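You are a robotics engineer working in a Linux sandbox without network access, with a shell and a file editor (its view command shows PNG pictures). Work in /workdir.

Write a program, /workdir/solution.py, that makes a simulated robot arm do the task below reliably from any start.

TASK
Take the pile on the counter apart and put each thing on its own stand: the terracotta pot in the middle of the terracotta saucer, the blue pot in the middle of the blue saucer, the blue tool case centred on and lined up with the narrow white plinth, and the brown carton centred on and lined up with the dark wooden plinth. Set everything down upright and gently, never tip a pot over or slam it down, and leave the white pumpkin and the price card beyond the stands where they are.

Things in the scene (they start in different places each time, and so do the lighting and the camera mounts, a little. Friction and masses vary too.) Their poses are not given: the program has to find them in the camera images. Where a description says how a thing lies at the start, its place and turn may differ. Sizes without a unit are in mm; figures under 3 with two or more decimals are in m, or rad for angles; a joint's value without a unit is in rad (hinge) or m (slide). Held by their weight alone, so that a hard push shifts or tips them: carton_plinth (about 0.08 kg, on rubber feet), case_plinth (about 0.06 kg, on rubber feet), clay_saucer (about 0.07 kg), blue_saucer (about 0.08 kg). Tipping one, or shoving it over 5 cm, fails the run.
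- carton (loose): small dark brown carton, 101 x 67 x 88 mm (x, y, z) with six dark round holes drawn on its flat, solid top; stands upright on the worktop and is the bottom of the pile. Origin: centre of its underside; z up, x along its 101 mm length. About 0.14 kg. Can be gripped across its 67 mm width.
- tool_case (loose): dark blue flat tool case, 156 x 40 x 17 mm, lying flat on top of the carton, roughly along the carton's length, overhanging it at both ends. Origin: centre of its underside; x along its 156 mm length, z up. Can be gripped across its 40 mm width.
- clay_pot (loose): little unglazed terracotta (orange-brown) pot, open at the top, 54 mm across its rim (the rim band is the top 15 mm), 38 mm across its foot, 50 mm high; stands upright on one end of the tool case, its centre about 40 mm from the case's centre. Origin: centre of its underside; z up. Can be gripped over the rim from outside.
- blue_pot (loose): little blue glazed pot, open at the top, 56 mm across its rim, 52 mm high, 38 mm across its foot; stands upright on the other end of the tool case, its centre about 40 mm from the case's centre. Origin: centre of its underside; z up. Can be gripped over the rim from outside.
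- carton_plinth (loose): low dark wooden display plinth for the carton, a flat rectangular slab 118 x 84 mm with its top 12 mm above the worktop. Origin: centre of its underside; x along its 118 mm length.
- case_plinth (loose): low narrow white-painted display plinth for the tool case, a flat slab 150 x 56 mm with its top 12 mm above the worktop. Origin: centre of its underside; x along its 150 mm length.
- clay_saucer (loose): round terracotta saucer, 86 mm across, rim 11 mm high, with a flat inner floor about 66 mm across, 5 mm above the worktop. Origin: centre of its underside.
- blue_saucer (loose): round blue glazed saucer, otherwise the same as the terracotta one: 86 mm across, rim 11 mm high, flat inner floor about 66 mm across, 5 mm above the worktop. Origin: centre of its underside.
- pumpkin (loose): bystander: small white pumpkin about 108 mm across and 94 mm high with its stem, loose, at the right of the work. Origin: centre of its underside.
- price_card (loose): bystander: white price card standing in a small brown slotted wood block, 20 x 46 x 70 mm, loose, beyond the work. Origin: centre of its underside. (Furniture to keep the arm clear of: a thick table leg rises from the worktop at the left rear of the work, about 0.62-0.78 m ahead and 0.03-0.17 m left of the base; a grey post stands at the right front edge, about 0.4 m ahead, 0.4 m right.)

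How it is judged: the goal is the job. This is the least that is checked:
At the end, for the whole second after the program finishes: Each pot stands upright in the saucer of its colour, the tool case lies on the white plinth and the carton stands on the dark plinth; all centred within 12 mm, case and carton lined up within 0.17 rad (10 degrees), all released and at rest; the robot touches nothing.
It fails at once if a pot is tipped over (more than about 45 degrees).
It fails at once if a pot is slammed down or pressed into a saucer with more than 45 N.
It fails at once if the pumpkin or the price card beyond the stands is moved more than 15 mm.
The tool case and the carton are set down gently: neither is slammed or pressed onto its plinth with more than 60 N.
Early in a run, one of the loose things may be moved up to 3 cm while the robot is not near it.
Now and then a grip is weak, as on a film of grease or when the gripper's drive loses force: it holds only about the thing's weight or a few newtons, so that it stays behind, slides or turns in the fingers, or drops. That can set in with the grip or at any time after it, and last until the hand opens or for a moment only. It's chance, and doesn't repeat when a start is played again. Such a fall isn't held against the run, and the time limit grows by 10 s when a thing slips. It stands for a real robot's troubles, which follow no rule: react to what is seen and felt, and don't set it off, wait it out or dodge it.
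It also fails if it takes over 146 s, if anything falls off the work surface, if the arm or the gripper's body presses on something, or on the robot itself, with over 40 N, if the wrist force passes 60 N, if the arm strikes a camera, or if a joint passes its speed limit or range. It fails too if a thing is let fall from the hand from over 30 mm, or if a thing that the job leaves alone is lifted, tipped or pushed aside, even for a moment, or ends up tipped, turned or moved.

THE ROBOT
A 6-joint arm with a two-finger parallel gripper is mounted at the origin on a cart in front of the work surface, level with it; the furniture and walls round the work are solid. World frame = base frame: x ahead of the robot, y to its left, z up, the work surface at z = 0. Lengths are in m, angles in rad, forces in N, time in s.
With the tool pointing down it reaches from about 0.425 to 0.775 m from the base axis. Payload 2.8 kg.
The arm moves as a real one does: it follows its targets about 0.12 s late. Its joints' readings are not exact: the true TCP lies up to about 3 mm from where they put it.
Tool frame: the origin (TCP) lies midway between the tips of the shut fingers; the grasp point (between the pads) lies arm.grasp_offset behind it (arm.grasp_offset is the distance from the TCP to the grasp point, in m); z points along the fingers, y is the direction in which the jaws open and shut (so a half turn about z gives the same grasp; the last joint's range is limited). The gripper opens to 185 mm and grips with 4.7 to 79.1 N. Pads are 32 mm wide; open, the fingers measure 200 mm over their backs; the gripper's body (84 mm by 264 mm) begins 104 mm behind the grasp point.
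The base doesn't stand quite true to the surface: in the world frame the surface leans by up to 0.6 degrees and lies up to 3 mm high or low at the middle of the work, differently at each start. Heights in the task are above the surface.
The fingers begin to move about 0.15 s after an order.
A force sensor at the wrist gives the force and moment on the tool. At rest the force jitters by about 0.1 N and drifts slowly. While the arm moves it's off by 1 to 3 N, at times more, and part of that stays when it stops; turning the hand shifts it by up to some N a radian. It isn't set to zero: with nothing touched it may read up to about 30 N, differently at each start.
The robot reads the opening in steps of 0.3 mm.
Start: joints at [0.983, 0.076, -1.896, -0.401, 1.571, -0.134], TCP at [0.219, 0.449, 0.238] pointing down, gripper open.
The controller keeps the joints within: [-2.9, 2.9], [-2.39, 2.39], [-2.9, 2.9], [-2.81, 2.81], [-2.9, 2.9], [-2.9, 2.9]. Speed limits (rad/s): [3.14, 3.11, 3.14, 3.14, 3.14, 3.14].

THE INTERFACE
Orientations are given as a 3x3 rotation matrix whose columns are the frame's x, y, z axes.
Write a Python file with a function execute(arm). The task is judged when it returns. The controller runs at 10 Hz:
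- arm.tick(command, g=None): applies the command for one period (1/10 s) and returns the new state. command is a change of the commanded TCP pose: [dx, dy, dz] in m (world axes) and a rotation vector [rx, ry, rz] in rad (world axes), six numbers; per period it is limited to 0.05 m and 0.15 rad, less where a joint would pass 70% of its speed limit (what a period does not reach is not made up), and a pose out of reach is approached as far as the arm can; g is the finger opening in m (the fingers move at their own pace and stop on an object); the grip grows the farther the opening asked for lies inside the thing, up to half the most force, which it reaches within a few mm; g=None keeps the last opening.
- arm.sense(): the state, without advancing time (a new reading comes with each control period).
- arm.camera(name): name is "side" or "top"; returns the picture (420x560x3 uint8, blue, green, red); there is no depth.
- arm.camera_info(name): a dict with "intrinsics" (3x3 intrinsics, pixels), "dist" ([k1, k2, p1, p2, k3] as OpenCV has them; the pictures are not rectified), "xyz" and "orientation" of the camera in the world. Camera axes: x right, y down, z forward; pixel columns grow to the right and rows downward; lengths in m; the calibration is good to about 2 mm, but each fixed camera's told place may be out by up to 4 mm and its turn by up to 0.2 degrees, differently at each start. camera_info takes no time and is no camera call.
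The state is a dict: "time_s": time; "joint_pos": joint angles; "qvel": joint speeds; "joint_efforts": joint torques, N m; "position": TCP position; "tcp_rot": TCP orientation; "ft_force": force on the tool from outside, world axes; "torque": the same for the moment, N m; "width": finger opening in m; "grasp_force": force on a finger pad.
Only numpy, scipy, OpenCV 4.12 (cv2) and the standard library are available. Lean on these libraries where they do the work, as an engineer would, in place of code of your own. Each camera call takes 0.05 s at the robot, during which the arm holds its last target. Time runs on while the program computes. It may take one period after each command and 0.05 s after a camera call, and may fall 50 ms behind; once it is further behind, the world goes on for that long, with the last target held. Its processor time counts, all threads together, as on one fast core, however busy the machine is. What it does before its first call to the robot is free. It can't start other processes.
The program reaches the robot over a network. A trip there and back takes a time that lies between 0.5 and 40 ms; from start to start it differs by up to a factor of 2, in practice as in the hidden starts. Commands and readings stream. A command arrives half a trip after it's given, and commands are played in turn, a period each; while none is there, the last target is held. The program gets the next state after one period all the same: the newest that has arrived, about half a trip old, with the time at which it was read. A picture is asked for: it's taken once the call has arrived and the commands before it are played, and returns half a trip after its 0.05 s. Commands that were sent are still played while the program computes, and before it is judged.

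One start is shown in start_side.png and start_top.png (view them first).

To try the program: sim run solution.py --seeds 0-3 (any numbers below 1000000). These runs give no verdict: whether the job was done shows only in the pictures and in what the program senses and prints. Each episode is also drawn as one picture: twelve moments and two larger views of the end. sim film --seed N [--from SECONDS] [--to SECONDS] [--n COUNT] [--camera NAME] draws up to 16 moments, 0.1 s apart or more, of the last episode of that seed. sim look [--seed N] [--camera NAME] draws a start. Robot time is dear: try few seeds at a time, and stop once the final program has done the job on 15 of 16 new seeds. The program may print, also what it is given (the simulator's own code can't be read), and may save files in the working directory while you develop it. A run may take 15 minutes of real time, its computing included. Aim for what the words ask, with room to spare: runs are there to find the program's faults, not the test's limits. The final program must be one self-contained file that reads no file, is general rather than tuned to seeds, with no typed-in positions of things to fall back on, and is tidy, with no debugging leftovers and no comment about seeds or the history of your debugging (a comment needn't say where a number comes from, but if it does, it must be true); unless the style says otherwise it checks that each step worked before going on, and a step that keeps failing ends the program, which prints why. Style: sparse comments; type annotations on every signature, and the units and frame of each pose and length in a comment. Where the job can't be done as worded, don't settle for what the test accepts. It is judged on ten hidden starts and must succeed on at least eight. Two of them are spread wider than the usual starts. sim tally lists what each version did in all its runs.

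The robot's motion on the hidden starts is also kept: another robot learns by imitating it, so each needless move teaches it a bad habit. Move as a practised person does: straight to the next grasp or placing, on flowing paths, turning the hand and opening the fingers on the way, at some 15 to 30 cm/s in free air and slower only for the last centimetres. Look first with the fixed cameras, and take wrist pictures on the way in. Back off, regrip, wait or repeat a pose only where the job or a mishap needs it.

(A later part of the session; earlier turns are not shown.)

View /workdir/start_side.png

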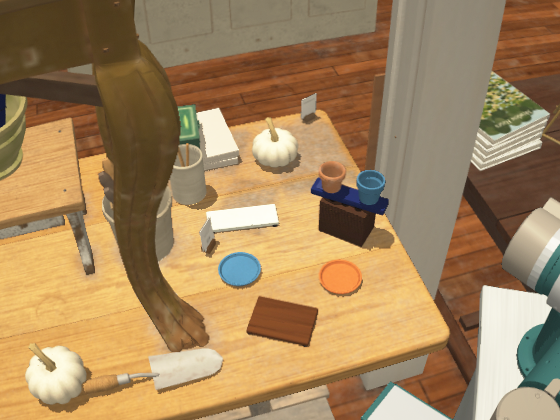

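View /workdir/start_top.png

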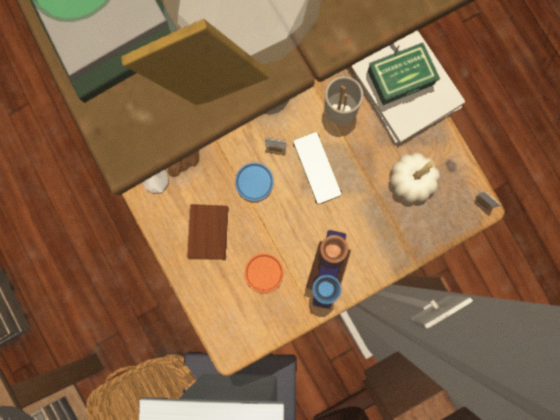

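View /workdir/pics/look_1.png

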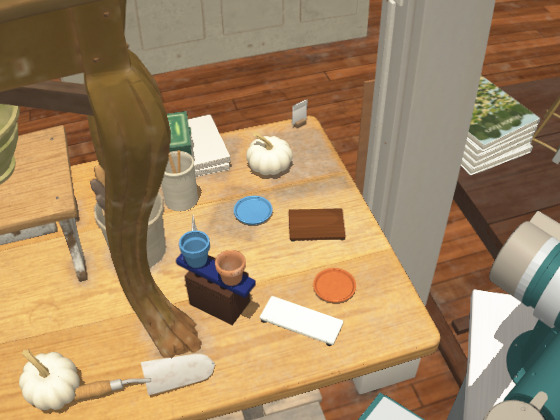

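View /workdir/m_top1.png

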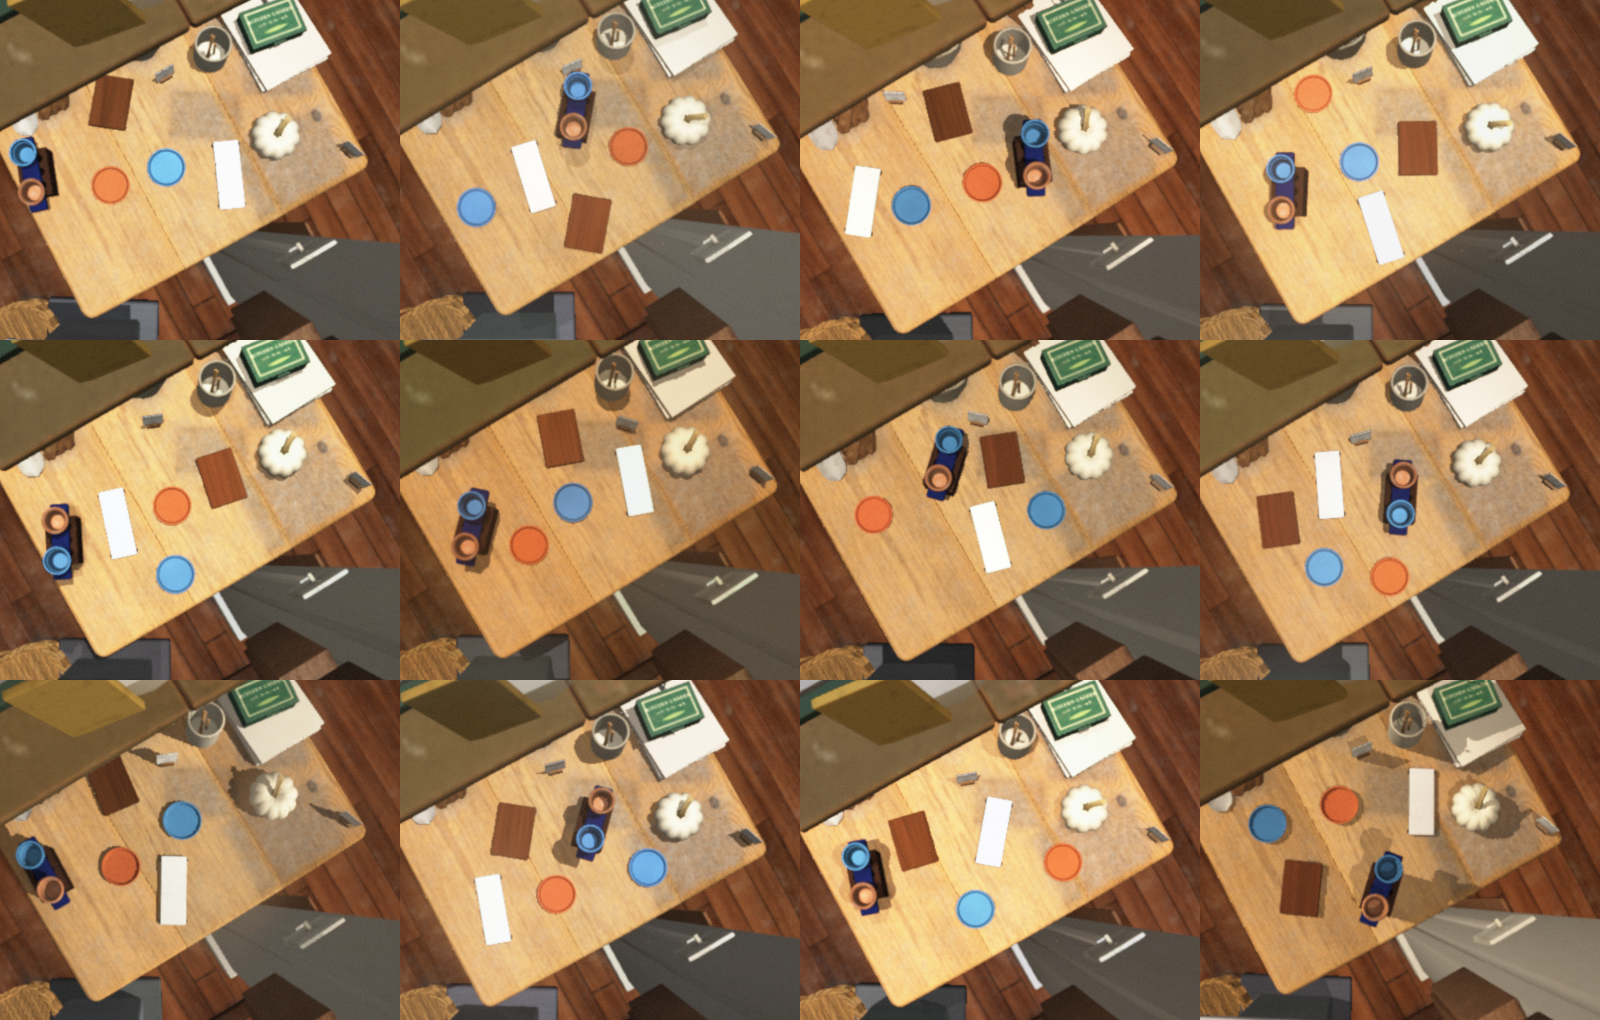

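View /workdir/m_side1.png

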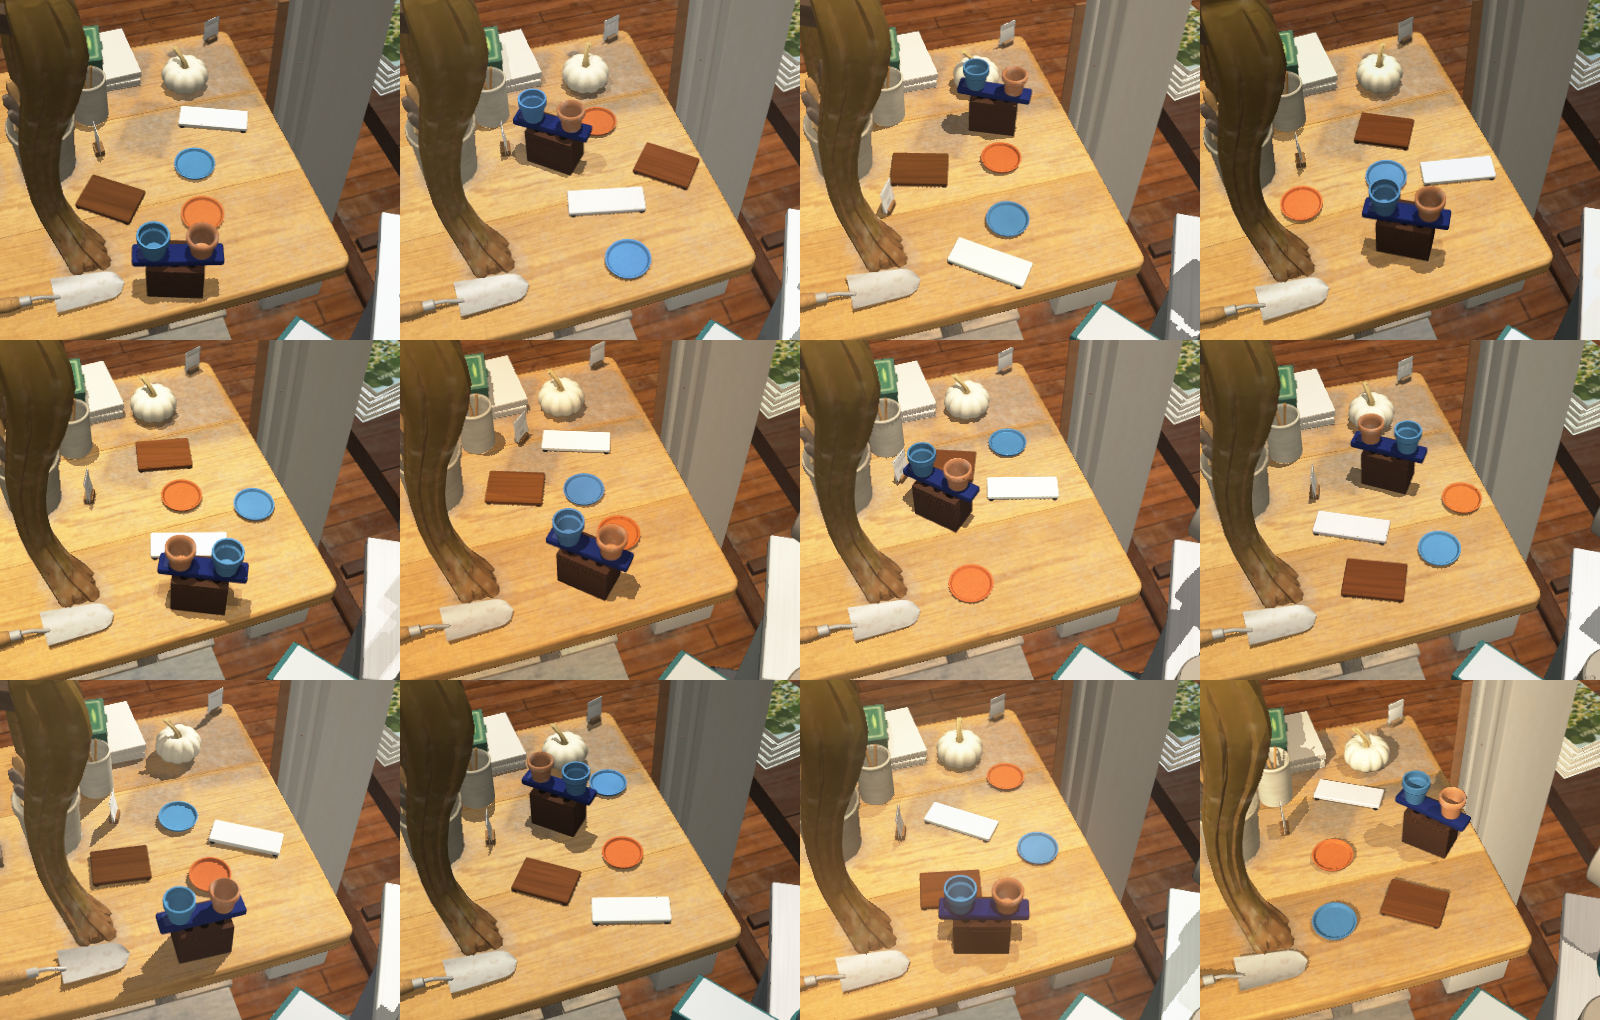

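```bash
cd /workdir; cat > u.py <<'E'
import pickle,cv2,numpy as np
def load(s): return pickle.load(open(f'/workdir/data/s{s}.pkl','rb'))
def proj(ci,P):
    P=np.asarray(P,float); c=(P-ci['xyz'])@ci['orientation']; n=c[...,:2]/c[...,2:]
    r2=(n**2).sum(-1,keepdims=True); n=n*(1+ci['dist'][0]*r2); K=ci['intrinsics']
    return n*K[0,0]+K[:2,2]
def ray(ci,uv):
    n=cv2.undistortPoints(np.array([[uv]],float),ci['intrinsics'],ci['dist'])[0,0]
    d=ci['orientation']@[*n,1]; return d/np.linalg.norm(d)
def back(ci,uv,z):
    d=ray(ci,uv); return ci['xyz']+d*(z-ci['xyz'][2])/d[2]
def ortho(im,ci,z,r=.001):
    X,Y=np.meshgrid(np.arange(1.0,.1,-r),np.arange(.3,-.7,-r),indexing='ij')
    uv=proj(ci,np.stack([X,Y,X*0+z],-1)).astype('f4'); return cv2.remap(im,uv[...,0],uv[...,1],cv2.INTER_CUBIC)
E
python3 - <<'E'
from u import *
d=load(0); o=[]
for n in('top','side'):
    a=ortho(*d[n],0)
    for i in range(0,1000,100):
        cv2.line(a,(i,0),(i,900),(0,255,0));cv2.line(a,(0,i),(1000,i),(0,255,0))
        cv2.putText(a,'%.1f'%(.3-i/1000),(i+2,890),0,.5,(255,255,255));cv2.putText(a,'%.1f'%(1-i/1000),(2,i-2),0,.5,(255,255,255))
    o.append(a)
cv2.imwrite('o.png',np.hstack(o))
cv2.imwrite('z.png',np.hstack([cv2.resize(d[n][0],None,fx=2,fy=2,interpolation=cv2.INTER_CUBIC) for n in('top','side')]))
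E
```

View /workdir/o.png

View /workdir/z.png

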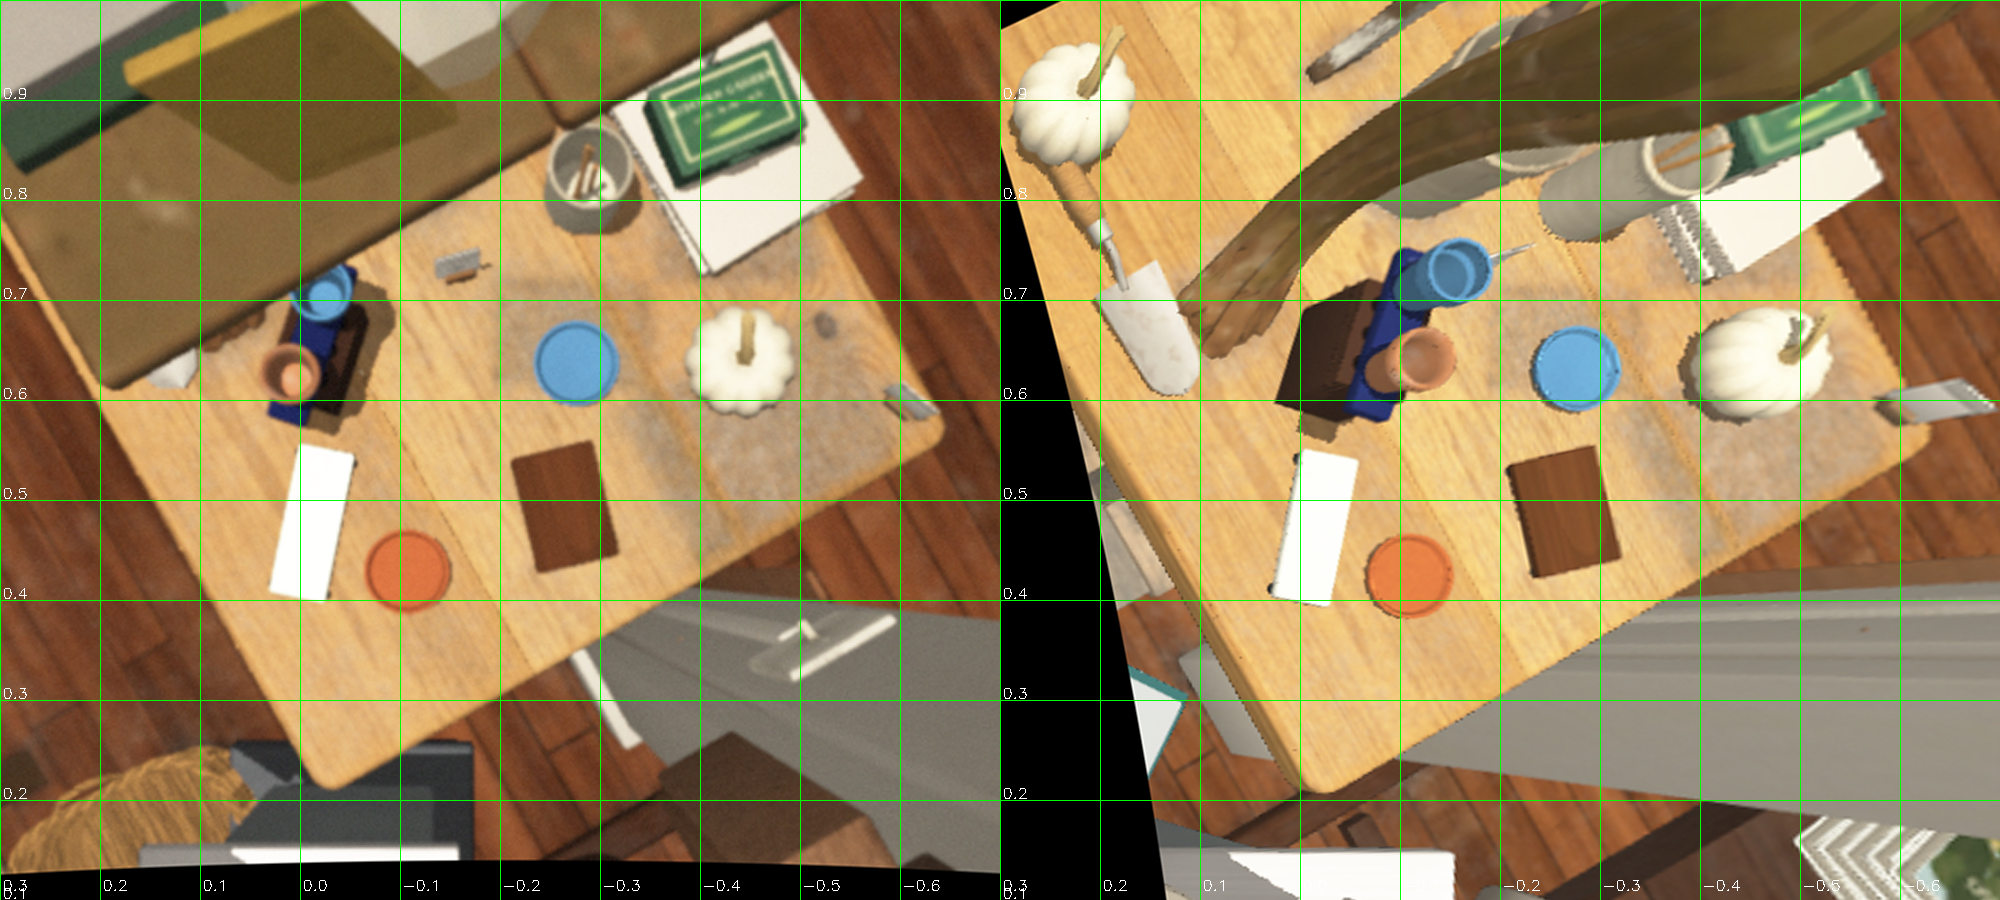

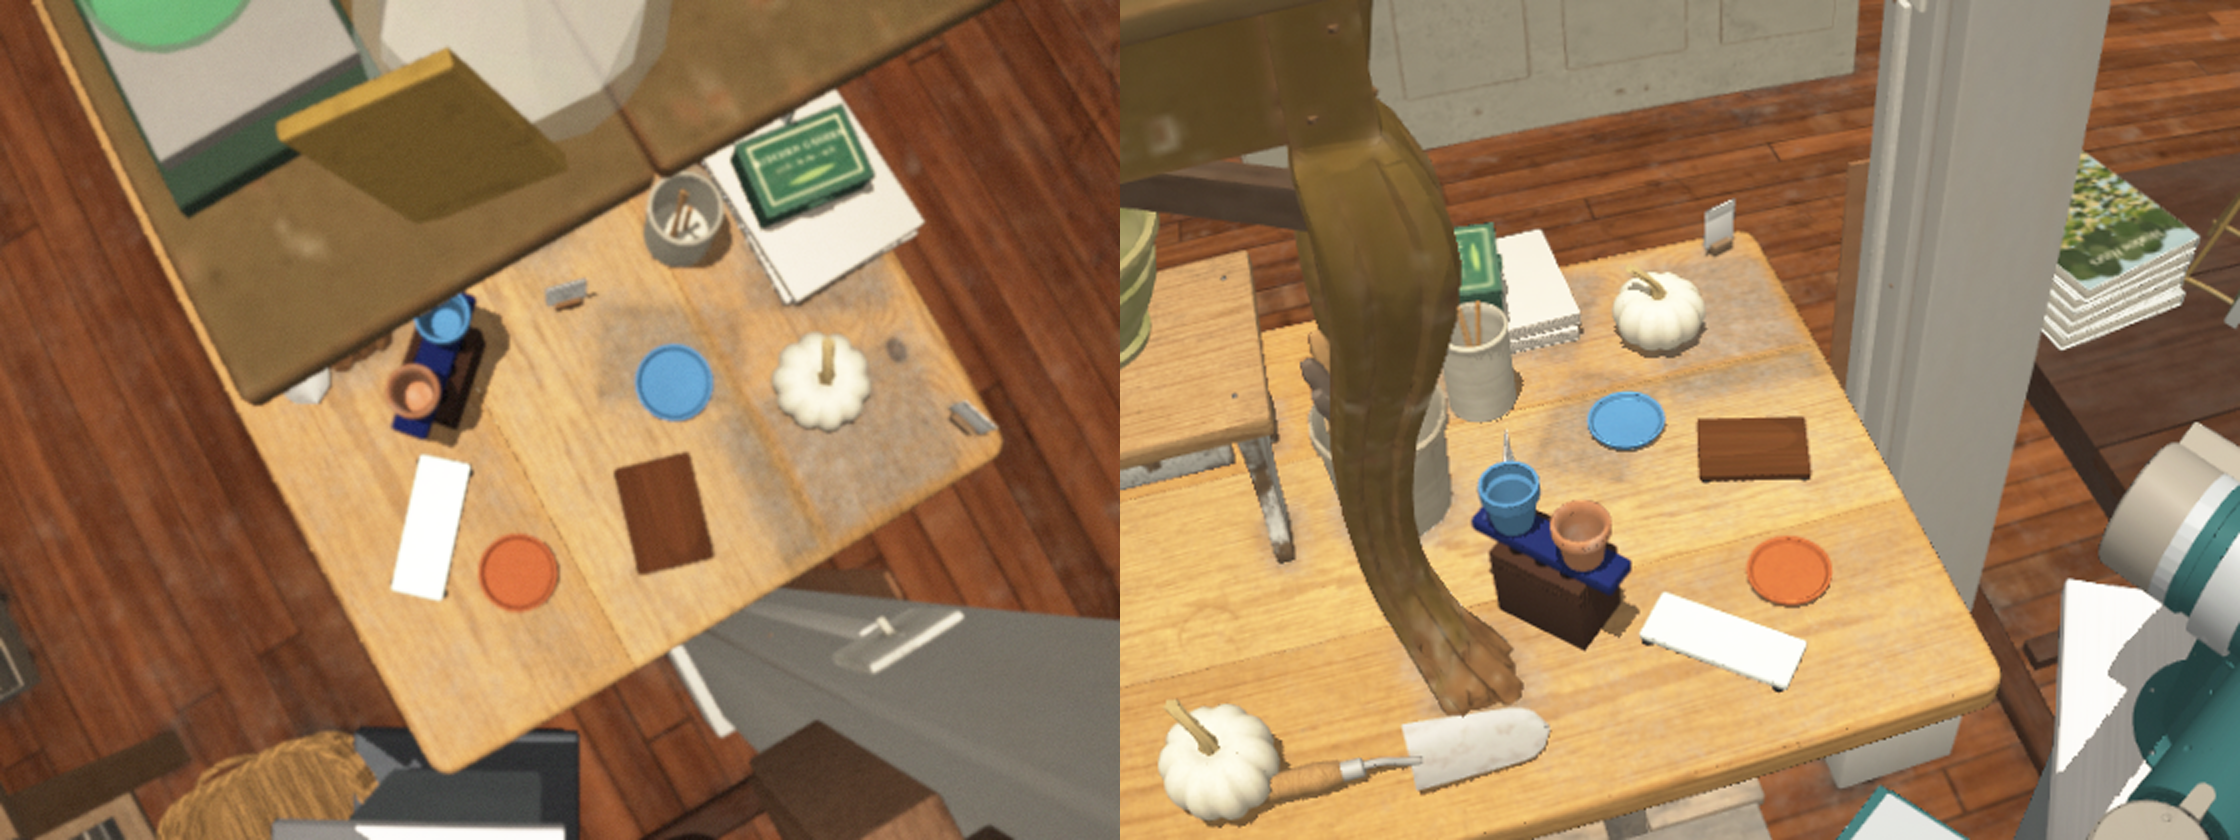

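```bash
cd /workdir; sim look --seed 3 --camera xx; cat > probe.py <<'E'
import numpy as np, pickle
from scipy.spatial.transform import Rotation as Ro
def execute(arm):
    s=arm.sense(); p=s['position'].copy(); R=s['tcp_rot'].copy(); log=[]; pics=[]
    def go(q,yaw,T,g=None,tilt=0):
        nonlocal p,R
        R1=Ro.from_euler('z',yaw).as_matrix()@Ro.from_euler('y',tilt).as_matrix()@np.diag([1,-1,-1.]); rv=Ro.from_matrix(R1@R.T).as_rotvec(); d=np.array(q)-p
        u=np.linspace(0,1,int(T*10)+1); u=u**2*(3-2*u)
        for k,a in zip(np.diff(u),u[1:]): log.append((arm.tick(np.r_[d*k,rv*k],g),p+d*a,g))
        p=np.array(q,float);R=R1
        for i in range(6): log.append((arm.tick(np.zeros(6)),p,g))
        pics.append({**{n:(arm.camera(n),arm.camera_info(n)) for n in("top","side")},'s':arm.sense()})
    go([.47,.05,.22],0,2.5,.08)
    go([.48,-.02,.06],0,1.5,.0)
    go([.58,-.25,.22],0,2,.08,0) if False else None
    go([.58,-.08,.20],.6,1.5,.056)
    go([.62,-.27,.06+.13],0,1.5,.056,-.2)
    go([.63,-.27,.06],0,1.5,.056)
    pickle.dump((log,pics),open('/workdir/data/probe.pkl','wb'))
E
sim run probe.py --seeds 3 --film; python3 - <<'E'
from u import *
np.set_printoptions(precision=4,suppress=True,linewidth=200)
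log,pics=pickle.load(open('data/probe.pkl','rb'))
for s,p,g in log: print(round(s['time_s'],2),s['position'],(s['position']-p)*1000,g,s['width'],round(s['grasp_force'],1),s['ft_force'].round(2))
cv2.imwrite('o.png',np.vstack([np.hstack([p[n][0] for p in pics[:2]+pics[2:5:2]]) for n in('top','side')]))
E
```

View /workdir/o.png

```text
seed 3: ran (13.46 s)
  peaks (forces smoothed over 0.04 s; joint_speed as a share of its limit): {'wrist_N': 1.5, 'joint_speed': 0.22}
seed 3 drawn, picture: /workdir/pics/film_27_3.png
1 run
0.09 [0.2189 0.449  0.2377] [-1.1712  1.863   0.0849] 0.08 0.18468 0.0 [ 2.81 -0.06  0.3 ]
0.19 [0.2195 0.4486 0.2385] [-3.919   6.855   1.1603] 0.08 0.182286 0.0 [2.48 0.67 0.97]
0.29 [0.2222 0.4442 0.2386] [-6.7292 11.0842  1.5587] 0.08 0.167238 0.0 [ 2.11  0.48 -0.04]
0.39 [0.227  0.4362 0.2379] [-9.1026 14.5912  1.4038] 0.08 0.14877 0.0 [ 2.39  0.65 -0.32]
0.49 [0.234  0.4254 0.2374] [-10.9835  17.9011   1.5627] 0.08 0.12996000000000002 0.0 [ 2.21 -0.46  0.43]
0.59 [0.2427 0.412  0.2369] [-12.6709  20.914    1.7793] 0.08 0.11115000000000001 0.0 [2.07 0.93 0.07]
0.69 [0.2526 0.3964 0.2363] [-14.315   23.6817   1.9677] 0.08 0.09234 0.0 [2.58 0.37 0.32]
0.79 [0.2638 0.3787 0.2355] [-15.7895  26.1072   2.1222] 0.08 0.081738 0.0 [ 1.88  0.55 -0.72]
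0.89 [0.2761 0.3592 0.2347] [-17.0397  28.1338   2.2477] 0.08 0.080028 0.0 [ 2.45  1.41 -0.23]
0.99 [0.2892 0.3383 0.2338] [-18.0483  29.7565   2.3528] 0.08 0.080028 0.0 [ 2.79  0.32 -0.13]
1.09 [0.3032 0.3162 0.2329] [-18.8086  30.9747   2.4347] 0.08 0.080028 0.0 [ 3.23 -0.16 -0.6 ]
1.19 [0.3176 0.2932 0.2319] [-19.323   31.7818   2.4893] 0.08 0.080028 0.0 [ 2.68 -0.49 -0.31]
1.29 [0.3324 0.2697 0.2308] [-19.5891  32.176    2.5231] 0.08 0.080028 0.0 [ 2.67 -0.13 -0.  ]
1.39 [0.3473 0.2459 0.2298] [-19.6084  32.1472   2.5284] 0.08 0.080028 0.0 [ 2.2  -0.18  0.81]
1.49 [0.3622 0.2221 0.2289] [-19.4078  31.6775   2.6316] 0.08 0.080028 0.0 [ 2.99 -0.06 -1.1 ]
1.59 [0.3769 0.1987 0.2293] [-18.9004  30.8071   4.0433] 0.08 0.080028 0.0 [ 2.46 -1.25  1.64]
1.69 [0.3897 0.1755 0.2271] [-19.6385  29.1033   2.7978] 0.08 0.080028 0.0 [3.94 0.2  1.28]
1.79 [0.4018 0.1535 0.2244] [-20.1727  27.1313   0.9746] 0.08 0.080028 0.0 [ 3.25 -1.27  0.03]
1.89 [0.4147 0.1331 0.2235] [-18.8516  25.135    0.9672] 0.08 0.080028 0.0 [ 3.27 -1.02 -1.05]
1.99 [0.4266 0.1142 0.2228] [-17.2893  22.6846   0.9514] 0.08 0.080028 0.0 [ 2.9  -0.15  0.14]
2.09 [0.4372 0.0972 0.222 ] [-15.5431  19.7868   0.8053] 0.08 0.080028 0.0 [ 2.71 -0.93  0.31]
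2.19 [0.4465 0.0823 0.2213] [-13.5041  16.452    0.6448] 0.08 0.080028 0.0 [ 2.84 -0.4  -0.58]
2.29 [0.4547 0.07   0.221 ] [-10.7119  12.7647   0.6851] 0.08 0.080028 0.0 [ 3.22 -0.87  0.24]
2.39 [0.462  0.0606 0.221 ] [-6.8582  8.7693  0.9241] 0.08 0.080028 0.0 [ 2.45 -0.93  0.99]
2.49 [0.4667 0.0544 0.2207] [-3.2592  4.3737  0.7437] 0.08 0.080028 0.0 [ 2.69 -1.23 -0.25]
2.59 [0.469  0.0514 0.2206] [-0.9599  1.3971  0.5599] 0.08 0.080028 0.0 [ 3.04 -0.74 -0.36]
2.69 [0.4697 0.0507 0.2206] [-0.2536  0.7263  0.6306] 0.08 0.080028 0.0 [ 2.71 -0.49 -0.15]
2.79 [0.47   0.0507 0.2208] [-0.0497  0.7108  0.7869] 0.08 0.080028 0.0 [ 2.68 -0.64 -0.06]
2.89 [0.4701 0.0507 0.2208] [0.0742 0.7077 0.8498] 0.08 0.080028 0.0 [ 2.54 -0.51  0.01]
2.99 [0.4701 0.0507 0.2208] [0.1433 0.7052 0.8311] 0.08 0.080028 0.0 [ 2.68 -0.37  0.1 ]
3.09 [0.4702 0.0507 0.2208] [0.1825 0.7046 0.8018] 0.08 0.080028 0.0 [ 2.57 -0.31  0.12]
3.33 [0.4705 0.0505 0.2209] [0.3386 1.398  2.906 ] 0.0 0.080028 0.0 [ 2.46 -0.43 -0.02]
3.42 [0.4724 0.0496 0.2213] [1.942  3.0142 9.1045] 0.0 0.077976 0.0 [ 2.35 -0.06  0.53]
3.52 [0.474  0.0475 0.2181] [ 2.9848  4.7878 14.7876] 0.0 0.062586 0.0 [ 2.81 -0.11  1.1 ]
3.62 [0.4732 0.0441 0.2088] [ 1.4942  6.4018 16.8473] 0.0 0.044118000000000004 0.0 [ 2.46 -0.56  0.05]
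3.73 [0.4737 0.0395 0.1979] [ 1.0792  7.6674 19.3509] 0.0 0.025650000000000003 0.0 [2.89 0.22 0.79]
3.83 [0.4746 0.0339 0.1853] [ 1.0901  8.5789 21.5942] 0.0 0.006840000000000001 0.0 [ 3.05 -0.18  0.25]
3.92 [0.4755 0.0277 0.1709] [ 1.0111  9.1607 22.93  ] 0.0 0.000684 0.0 [3.22 0.1  0.9 ]
4.03 [0.4764 0.0209 0.1555] [ 0.9321  9.4041 23.4515] 0.0 0.000342 0.0 [ 2.92 -0.77  0.24]
4.12 [0.4773 0.014  0.1395] [ 0.8612  9.3168 23.1859] 0.0 0.000342 0.0 [ 2.92 -0.43  0.07]
4.22 [0.4782 0.007  0.1236] [ 0.7894  8.8995 22.123 ] 0.0 0.000342 0.0 [ 3.24 -0.39  0.02]
4.33 [0.479  0.0004 0.1083] [ 0.72    8.1529 20.2718] 0.0 0.000342 0.0 [ 2.87 -0.82 -0.56]
4.42 [ 0.4796 -0.0056  0.0943] [ 0.6614  7.0801 17.6311] 0.0 0.000342 0.0 [ 2.73 -0.29 -0.04]
4.53 [ 0.4801 -0.0109  0.082 ] [ 0.6219  5.6828 14.2112] 0.0 0.000342 0.0 [ 2.67 -0.37 -0.06]
4.62 [ 0.4805 -0.0151  0.0721] [ 0.6184  3.9595 10.0161] 0.0 0.000342 0.0 [ 2.3  -0.18 -0.19]
4.72 [ 0.4806 -0.0181  0.0651] [0.6297 1.9275 5.0598] 0.0 0.000342 0.0 [ 2.83 -0.41 -0.62]
4.83 [ 0.4805 -0.0194  0.0616] [0.4872 0.5836 1.6076] 0.0 0.000342 0.0 [ 2.54 -0.2  -0.27]
4.92 [ 0.4807 -0.0197  0.0612] [0.6591 0.2995 1.156 ] 0.0 0.000342 0.0 [ 2.7  -0.2  -0.12]
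5.03 [ 0.4808 -0.0197  0.0613] [0.7917 0.2789 1.2885] 0.0 0.000342 0.0 [ 2.6  -0.3   0.03]
5.12 [ 0.4807 -0.0197  0.0612] [0.6527 0.3023 1.2082] 0.0 0.000342 0.0 [ 2.81 -0.21  0.08]
5.22 [ 0.4805 -0.0197  0.0611] [0.5348 0.3235 1.1349] 0.0 0.000342 0.0 [ 2.59 -0.29 -0.02]
5.33 [ 0.4805 -0.0197  0.0611] [0.4745 0.3345 1.0994] 0.0 0.000342 0.0 [ 2.78 -0.21 -0.01]
5.56 [ 0.4804 -0.0197  0.0611] [-0.853   1.1095 -0.7184] 0.056 0.000342 0.0 [ 2.81 -0.21 -0.07]
5.66 [ 0.4795 -0.0197  0.0603] [-5.38    3.1864 -6.4758] 0.056 0.002736 0.0 [ 2.21 -0.11 -0.32]
5.76 [ 0.4803 -0.0211  0.062 ] [-10.1231   5.1457 -12.5777] 0.056 0.017784 0.0 [ 2.18  0.02 -0.74]
5.86 [ 0.4864 -0.0243  0.0697] [-11.1141   6.2371 -14.8304] 0.056 0.036252 0.0 [ 2.45 -0.34 -0.35]
5.96 [ 0.4933 -0.0283  0.0791] [-12.6618   7.2731 -17.24  ] 0.056 0.052326000000000004 0.0 [ 2.73 -0.25 -0.17]
6.06 [ 0.5013 -0.0331  0.0901] [-13.9025   8.0605 -19.2154] 0.056 0.055404 0.0 [ 1.91 -0.8   0.27]
6.16 [ 0.5104 -0.0385  0.1026] [-14.5852   8.5357 -20.4563] 0.056 0.056088000000000006 0.0 [ 2.45 -1.02 -0.15]
6.26 [ 0.5202 -0.0443  0.116 ] [-14.7934   8.7152 -21.0109] 0.056 0.056088000000000006 0.0 [2.44 0.83 0.07]
6.36 [ 0.5303 -0.0503  0.1298] [-14.5391   8.6033 -20.8887] 0.056 0.056088000000000006 0.0 [ 2.81  0.5  -0.36]
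6.46 [ 0.5403 -0.0562  0.1436] [-13.8238   8.1991 -20.0916] 0.056 0.056088000000000006 0.0 [ 3.12 -0.62  0.14]
6.56 [ 0.5498 -0.062   0.1568] [-12.6401   7.5057 -18.6153] 0.056 0.056088000000000006 0.0 [ 2.69 -0.17  0.3 ]
6.66 [ 0.5586 -0.0673  0.1695] [-10.9567   6.5088 -15.9635] 0.056 0.056088000000000006 0.0 [ 2.83  0.58 -0.29]
6.76 [ 0.5665 -0.0719  0.1817] [ -8.5947   5.1792 -11.5071] 0.056 0.056088000000000006 0.0 [3.53 0.28 0.35]
6.86 [ 0.573  -0.0757  0.1916] [-5.7473  3.5746 -6.6088] 0.056 0.056088000000000006 0.0 [2.94 0.12 0.2 ]
6.96 [ 0.5773 -0.0782  0.1977] [-2.7494  1.7616 -2.3225] 0.056 0.056088000000000006 0.0 [ 2.98 -0.05  0.54]
7.06 [ 0.5794 -0.0795  0.2003] [-0.6143  0.4841  0.3319] 0.056 0.056088000000000006 0.0 [ 3.18 -0.5   0.54]
7.16 [ 0.5798 -0.0798  0.2006] [-0.241   0.2255  0.5847] 0.056 0.056088000000000006 0.0 [ 2.73 -0.46  0.08]
7.26 [ 0.5797 -0.0798  0.2003] [-0.3331  0.25    0.3385] 0.056 0.056088000000000006 0.0 [ 2.79 -0.37 -0.23]
7.36 [ 0.5799 -0.0796  0.2004] [-0.1336  0.3874  0.447 ] 0.056 0.056088000000000006 0.0 [ 2.56 -0.27 -0.31]
7.46 [ 0.58   -0.0796  0.2006] [0.0469 0.3955 0.6126] 0.056 0.056088000000000006 0.0 [ 2.44 -0.32 -0.17]
7.56 [ 0.5801 -0.0796  0.2007] [0.1438 0.4148 0.6873] 0.056 0.056088000000000006 0.0 [ 2.64 -0.3  -0.13]
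7.79 [ 0.5802 -0.0796  0.2007] [-0.2836  2.7761  0.8414] 0.056 0.056088000000000006 0.0 [ 2.62 -0.1  -0.08]
7.89 [ 0.58   -0.0813  0.2002] [-1.9536  7.9693  0.6963] 0.056 0.056088000000000006 0.0 [2.59 0.32 0.45]
7.99 [ 0.5815 -0.0867  0.2003] [-2.6293 13.036   1.3862] 0.056 0.056088000000000006 0.0 [2.08 0.58 0.17]
8.09 [ 0.5846 -0.0964  0.2009] [-2.4388 16.9136  2.7017] 0.056 0.056088000000000006 0.0 [2.9  0.51 0.35]
8.19 [ 0.5879 -0.1094  0.201 ] [-2.4573 19.8649  3.6031] 0.056 0.056088000000000006 0.0 [ 2.47 -0.35  0.06]
8.29 [ 0.5912 -0.1248  0.2003] [-2.8848 22.0991  3.7998] 0.056 0.056088000000000006 0.0 [2.38 0.33 1.1 ]
8.39 [ 0.594  -0.1417  0.1984] [-3.999  23.8336  2.9011] 0.056 0.056088000000000006 0.0 [ 2.11 -1.04  1.08]
8.49 [ 0.5964 -0.1594  0.1956] [-5.606  25.0605  1.1012] 0.056 0.056088000000000006 0.0 [ 2.97 -0.59  0.09]
8.59 [ 0.5985 -0.1775  0.1923] [-7.4133 25.6591 -1.2595] 0.056 0.056088000000000006 0.0 [ 2.66 -0.2  -0.01]
8.69 [ 0.6023 -0.1961  0.1911] [-7.3314 24.6404 -1.5392] 0.056 0.056088000000000006 0.0 [ 2.79 -0.12  0.32]
8.79 [ 0.6061 -0.2141  0.1902] [-6.8829 22.5965 -1.5451] 0.056 0.056088000000000006 0.0 [ 2.54 -0.45  0.19]
8.89 [ 0.6098 -0.2306  0.1897] [-5.9915 19.62   -1.3426] 0.056 0.056088000000000006 0.0 [ 2.95 -0.84 -0.35]
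8.99 [ 0.6137 -0.2451  0.1901] [-4.3111 15.6248 -0.3677] 0.056 0.056088000000000006 0.0 [ 3.31 -1.13  0.23]
9.09 [ 0.6167 -0.2567  0.1903] [-2.7664 10.9283  0.1778] 0.056 0.056088000000000006 0.0 [ 2.96 -0.81  0.16]
9.19 [ 0.6187 -0.2645  0.1902] [-1.3451  5.4741  0.2407] 0.056 0.056088000000000006 0.0 [ 2.73 -1.13  0.26]
9.29 [ 0.6197 -0.2684  0.1903] [-0.3342  1.6419  0.2814] 0.056 0.056088000000000006 0.0 [ 2.43 -0.91  0.16]
9.39 [ 0.6201 -0.2692  0.1906] [0.1172 0.7951 0.5958] 0.056 0.056088000000000006 0.0 [ 2.44 -0.53 -0.19]
9.49 [ 0.6203 -0.2693  0.1908] [0.2927 0.7358 0.8167] 0.056 0.056088000000000006 0.0 [ 2.53 -0.42 -0.05]
9.59 [ 0.6203 -0.2693  0.1909] [0.3354 0.7138 0.8739] 0.056 0.056088000000000006 0.0 [ 2.43 -0.45  0.18]
9.69 [ 0.6204 -0.2693  0.1909] [0.3656 0.6945 0.9203] 0.056 0.056088000000000006 0.0 [ 2.6  -0.31 -0.  ]
9.79 [ 0.6204 -0.2693  0.191 ] [0.3855 0.6808 0.9507] 0.056 0.056088000000000006 0.0 [ 2.58 -0.3   0.11]
10.02 [ 0.6204 -0.2693  0.1909] [0.3024 0.6555 2.5549] 0.056 0.056088000000000006 0.0 [ 2.63 -0.06  0.14]
10.12 [ 0.6206 -0.2694  0.1897] [0.0879 0.5692 5.976 ] 0.056 0.056088000000000006 0.0 [ 2.37 -0.21  0.33]
10.22 [ 0.6207 -0.2701  0.186 ] [-0.3612 -0.0698  9.5466] 0.056 0.056088000000000006 0.0 [ 2.56 -0.51  0.52]
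10.32 [ 0.6204 -0.2717  0.1795] [-1.3424 -1.7302 12.3105] 0.056 0.056088000000000006 0.0 [ 2.17 -1.21  0.46]
10.42 [ 0.6211 -0.2718  0.1708] [-1.4964 -1.8325 14.4954] 0.056 0.056088000000000006 0.0 [ 1.87 -0.89  0.05]
10.52 [ 0.6224 -0.2712  0.1605] [-1.1218 -1.248  16.2995] 0.056 0.056088000000000006 0.0 [ 2.3  -0.3   0.39]
10.62 [ 0.624  -0.2708  0.1493] [-0.5077 -0.7957 17.7845] 0.056 0.056088000000000006 0.0 [ 2.45 -1.12 -0.22]
10.72 [ 0.6252 -0.2704  0.1368] [-0.2886 -0.368  18.3303] 0.056 0.056088000000000006 0.0 [ 3.13 -0.4  -0.25]
10.82 [ 0.6259 -0.2699  0.1235] [-0.5331  0.09   17.7884] 0.056 0.056088000000000006 0.0 [2.54 0.12 0.43]
10.92 [ 0.6268 -0.2697  0.1105] [-0.6419  0.3149 16.8447] 0.056 0.056088000000000006 0.0 [ 2.5  -0.95  0.12]
11.02 [ 0.6276 -0.2696  0.0982] [-0.6395  0.4097 15.4344] 0.056 0.056088000000000006 0.0 [ 2.83 -0.52  0.12]
11.12 [ 0.6284 -0.2695  0.087 ] [-0.5673  0.4514 13.4677] 0.056 0.056088000000000006 0.0 [ 3.08 -0.19 -0.44]
11.22 [ 0.6291 -0.2695  0.0772] [-0.431   0.471  10.9166] 0.056 0.056088000000000006 0.0 [ 2.62 -0.54  0.2 ]
11.32 [ 0.6296 -0.2695  0.0694] [-0.2304  0.4826  7.7805] 0.056 0.056088000000000006 0.0 [ 2.29 -0.48 -0.57]
11.42 [ 0.63   -0.2695  0.0641] [0.0325 0.4873 4.0566] 0.056 0.056088000000000006 0.0 [ 2.92 -0.52 -0.36]
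11.52 [ 0.6302 -0.2695  0.0615] [0.2323 0.4661 1.4671] 0.056 0.056088000000000006 0.0 [ 2.82 -0.28 -0.53]
11.62 [ 0.6303 -0.2696  0.0611] [0.3423 0.3709 1.0695] 0.056 0.056088000000000006 0.0 [ 2.58 -0.51  0.13]
11.72 [ 0.6304 -0.2697  0.0612] [0.398  0.2967 1.1504] 0.056 0.056088000000000006 0.0 [ 2.57 -0.24 -0.01]
11.82 [ 0.6304 -0.2697  0.0611] [0.3956 0.2934 1.1494] 0.056 0.056088000000000006 0.0 [ 2.52 -0.46 -0.13]
11.92 [ 0.6304 -0.2697  0.0612] [0.3939 0.2908 1.1506] 0.056 0.056088000000000006 0.0 [ 2.68 -0.37 -0.  ]
12.02 [ 0.6304 -0.2697  0.0612] [0.3967 0.2936 1.1516] 0.056 0.056088000000000006 0.0 [ 2.45 -0.39  0.06]
refused: cameras: side, top
```

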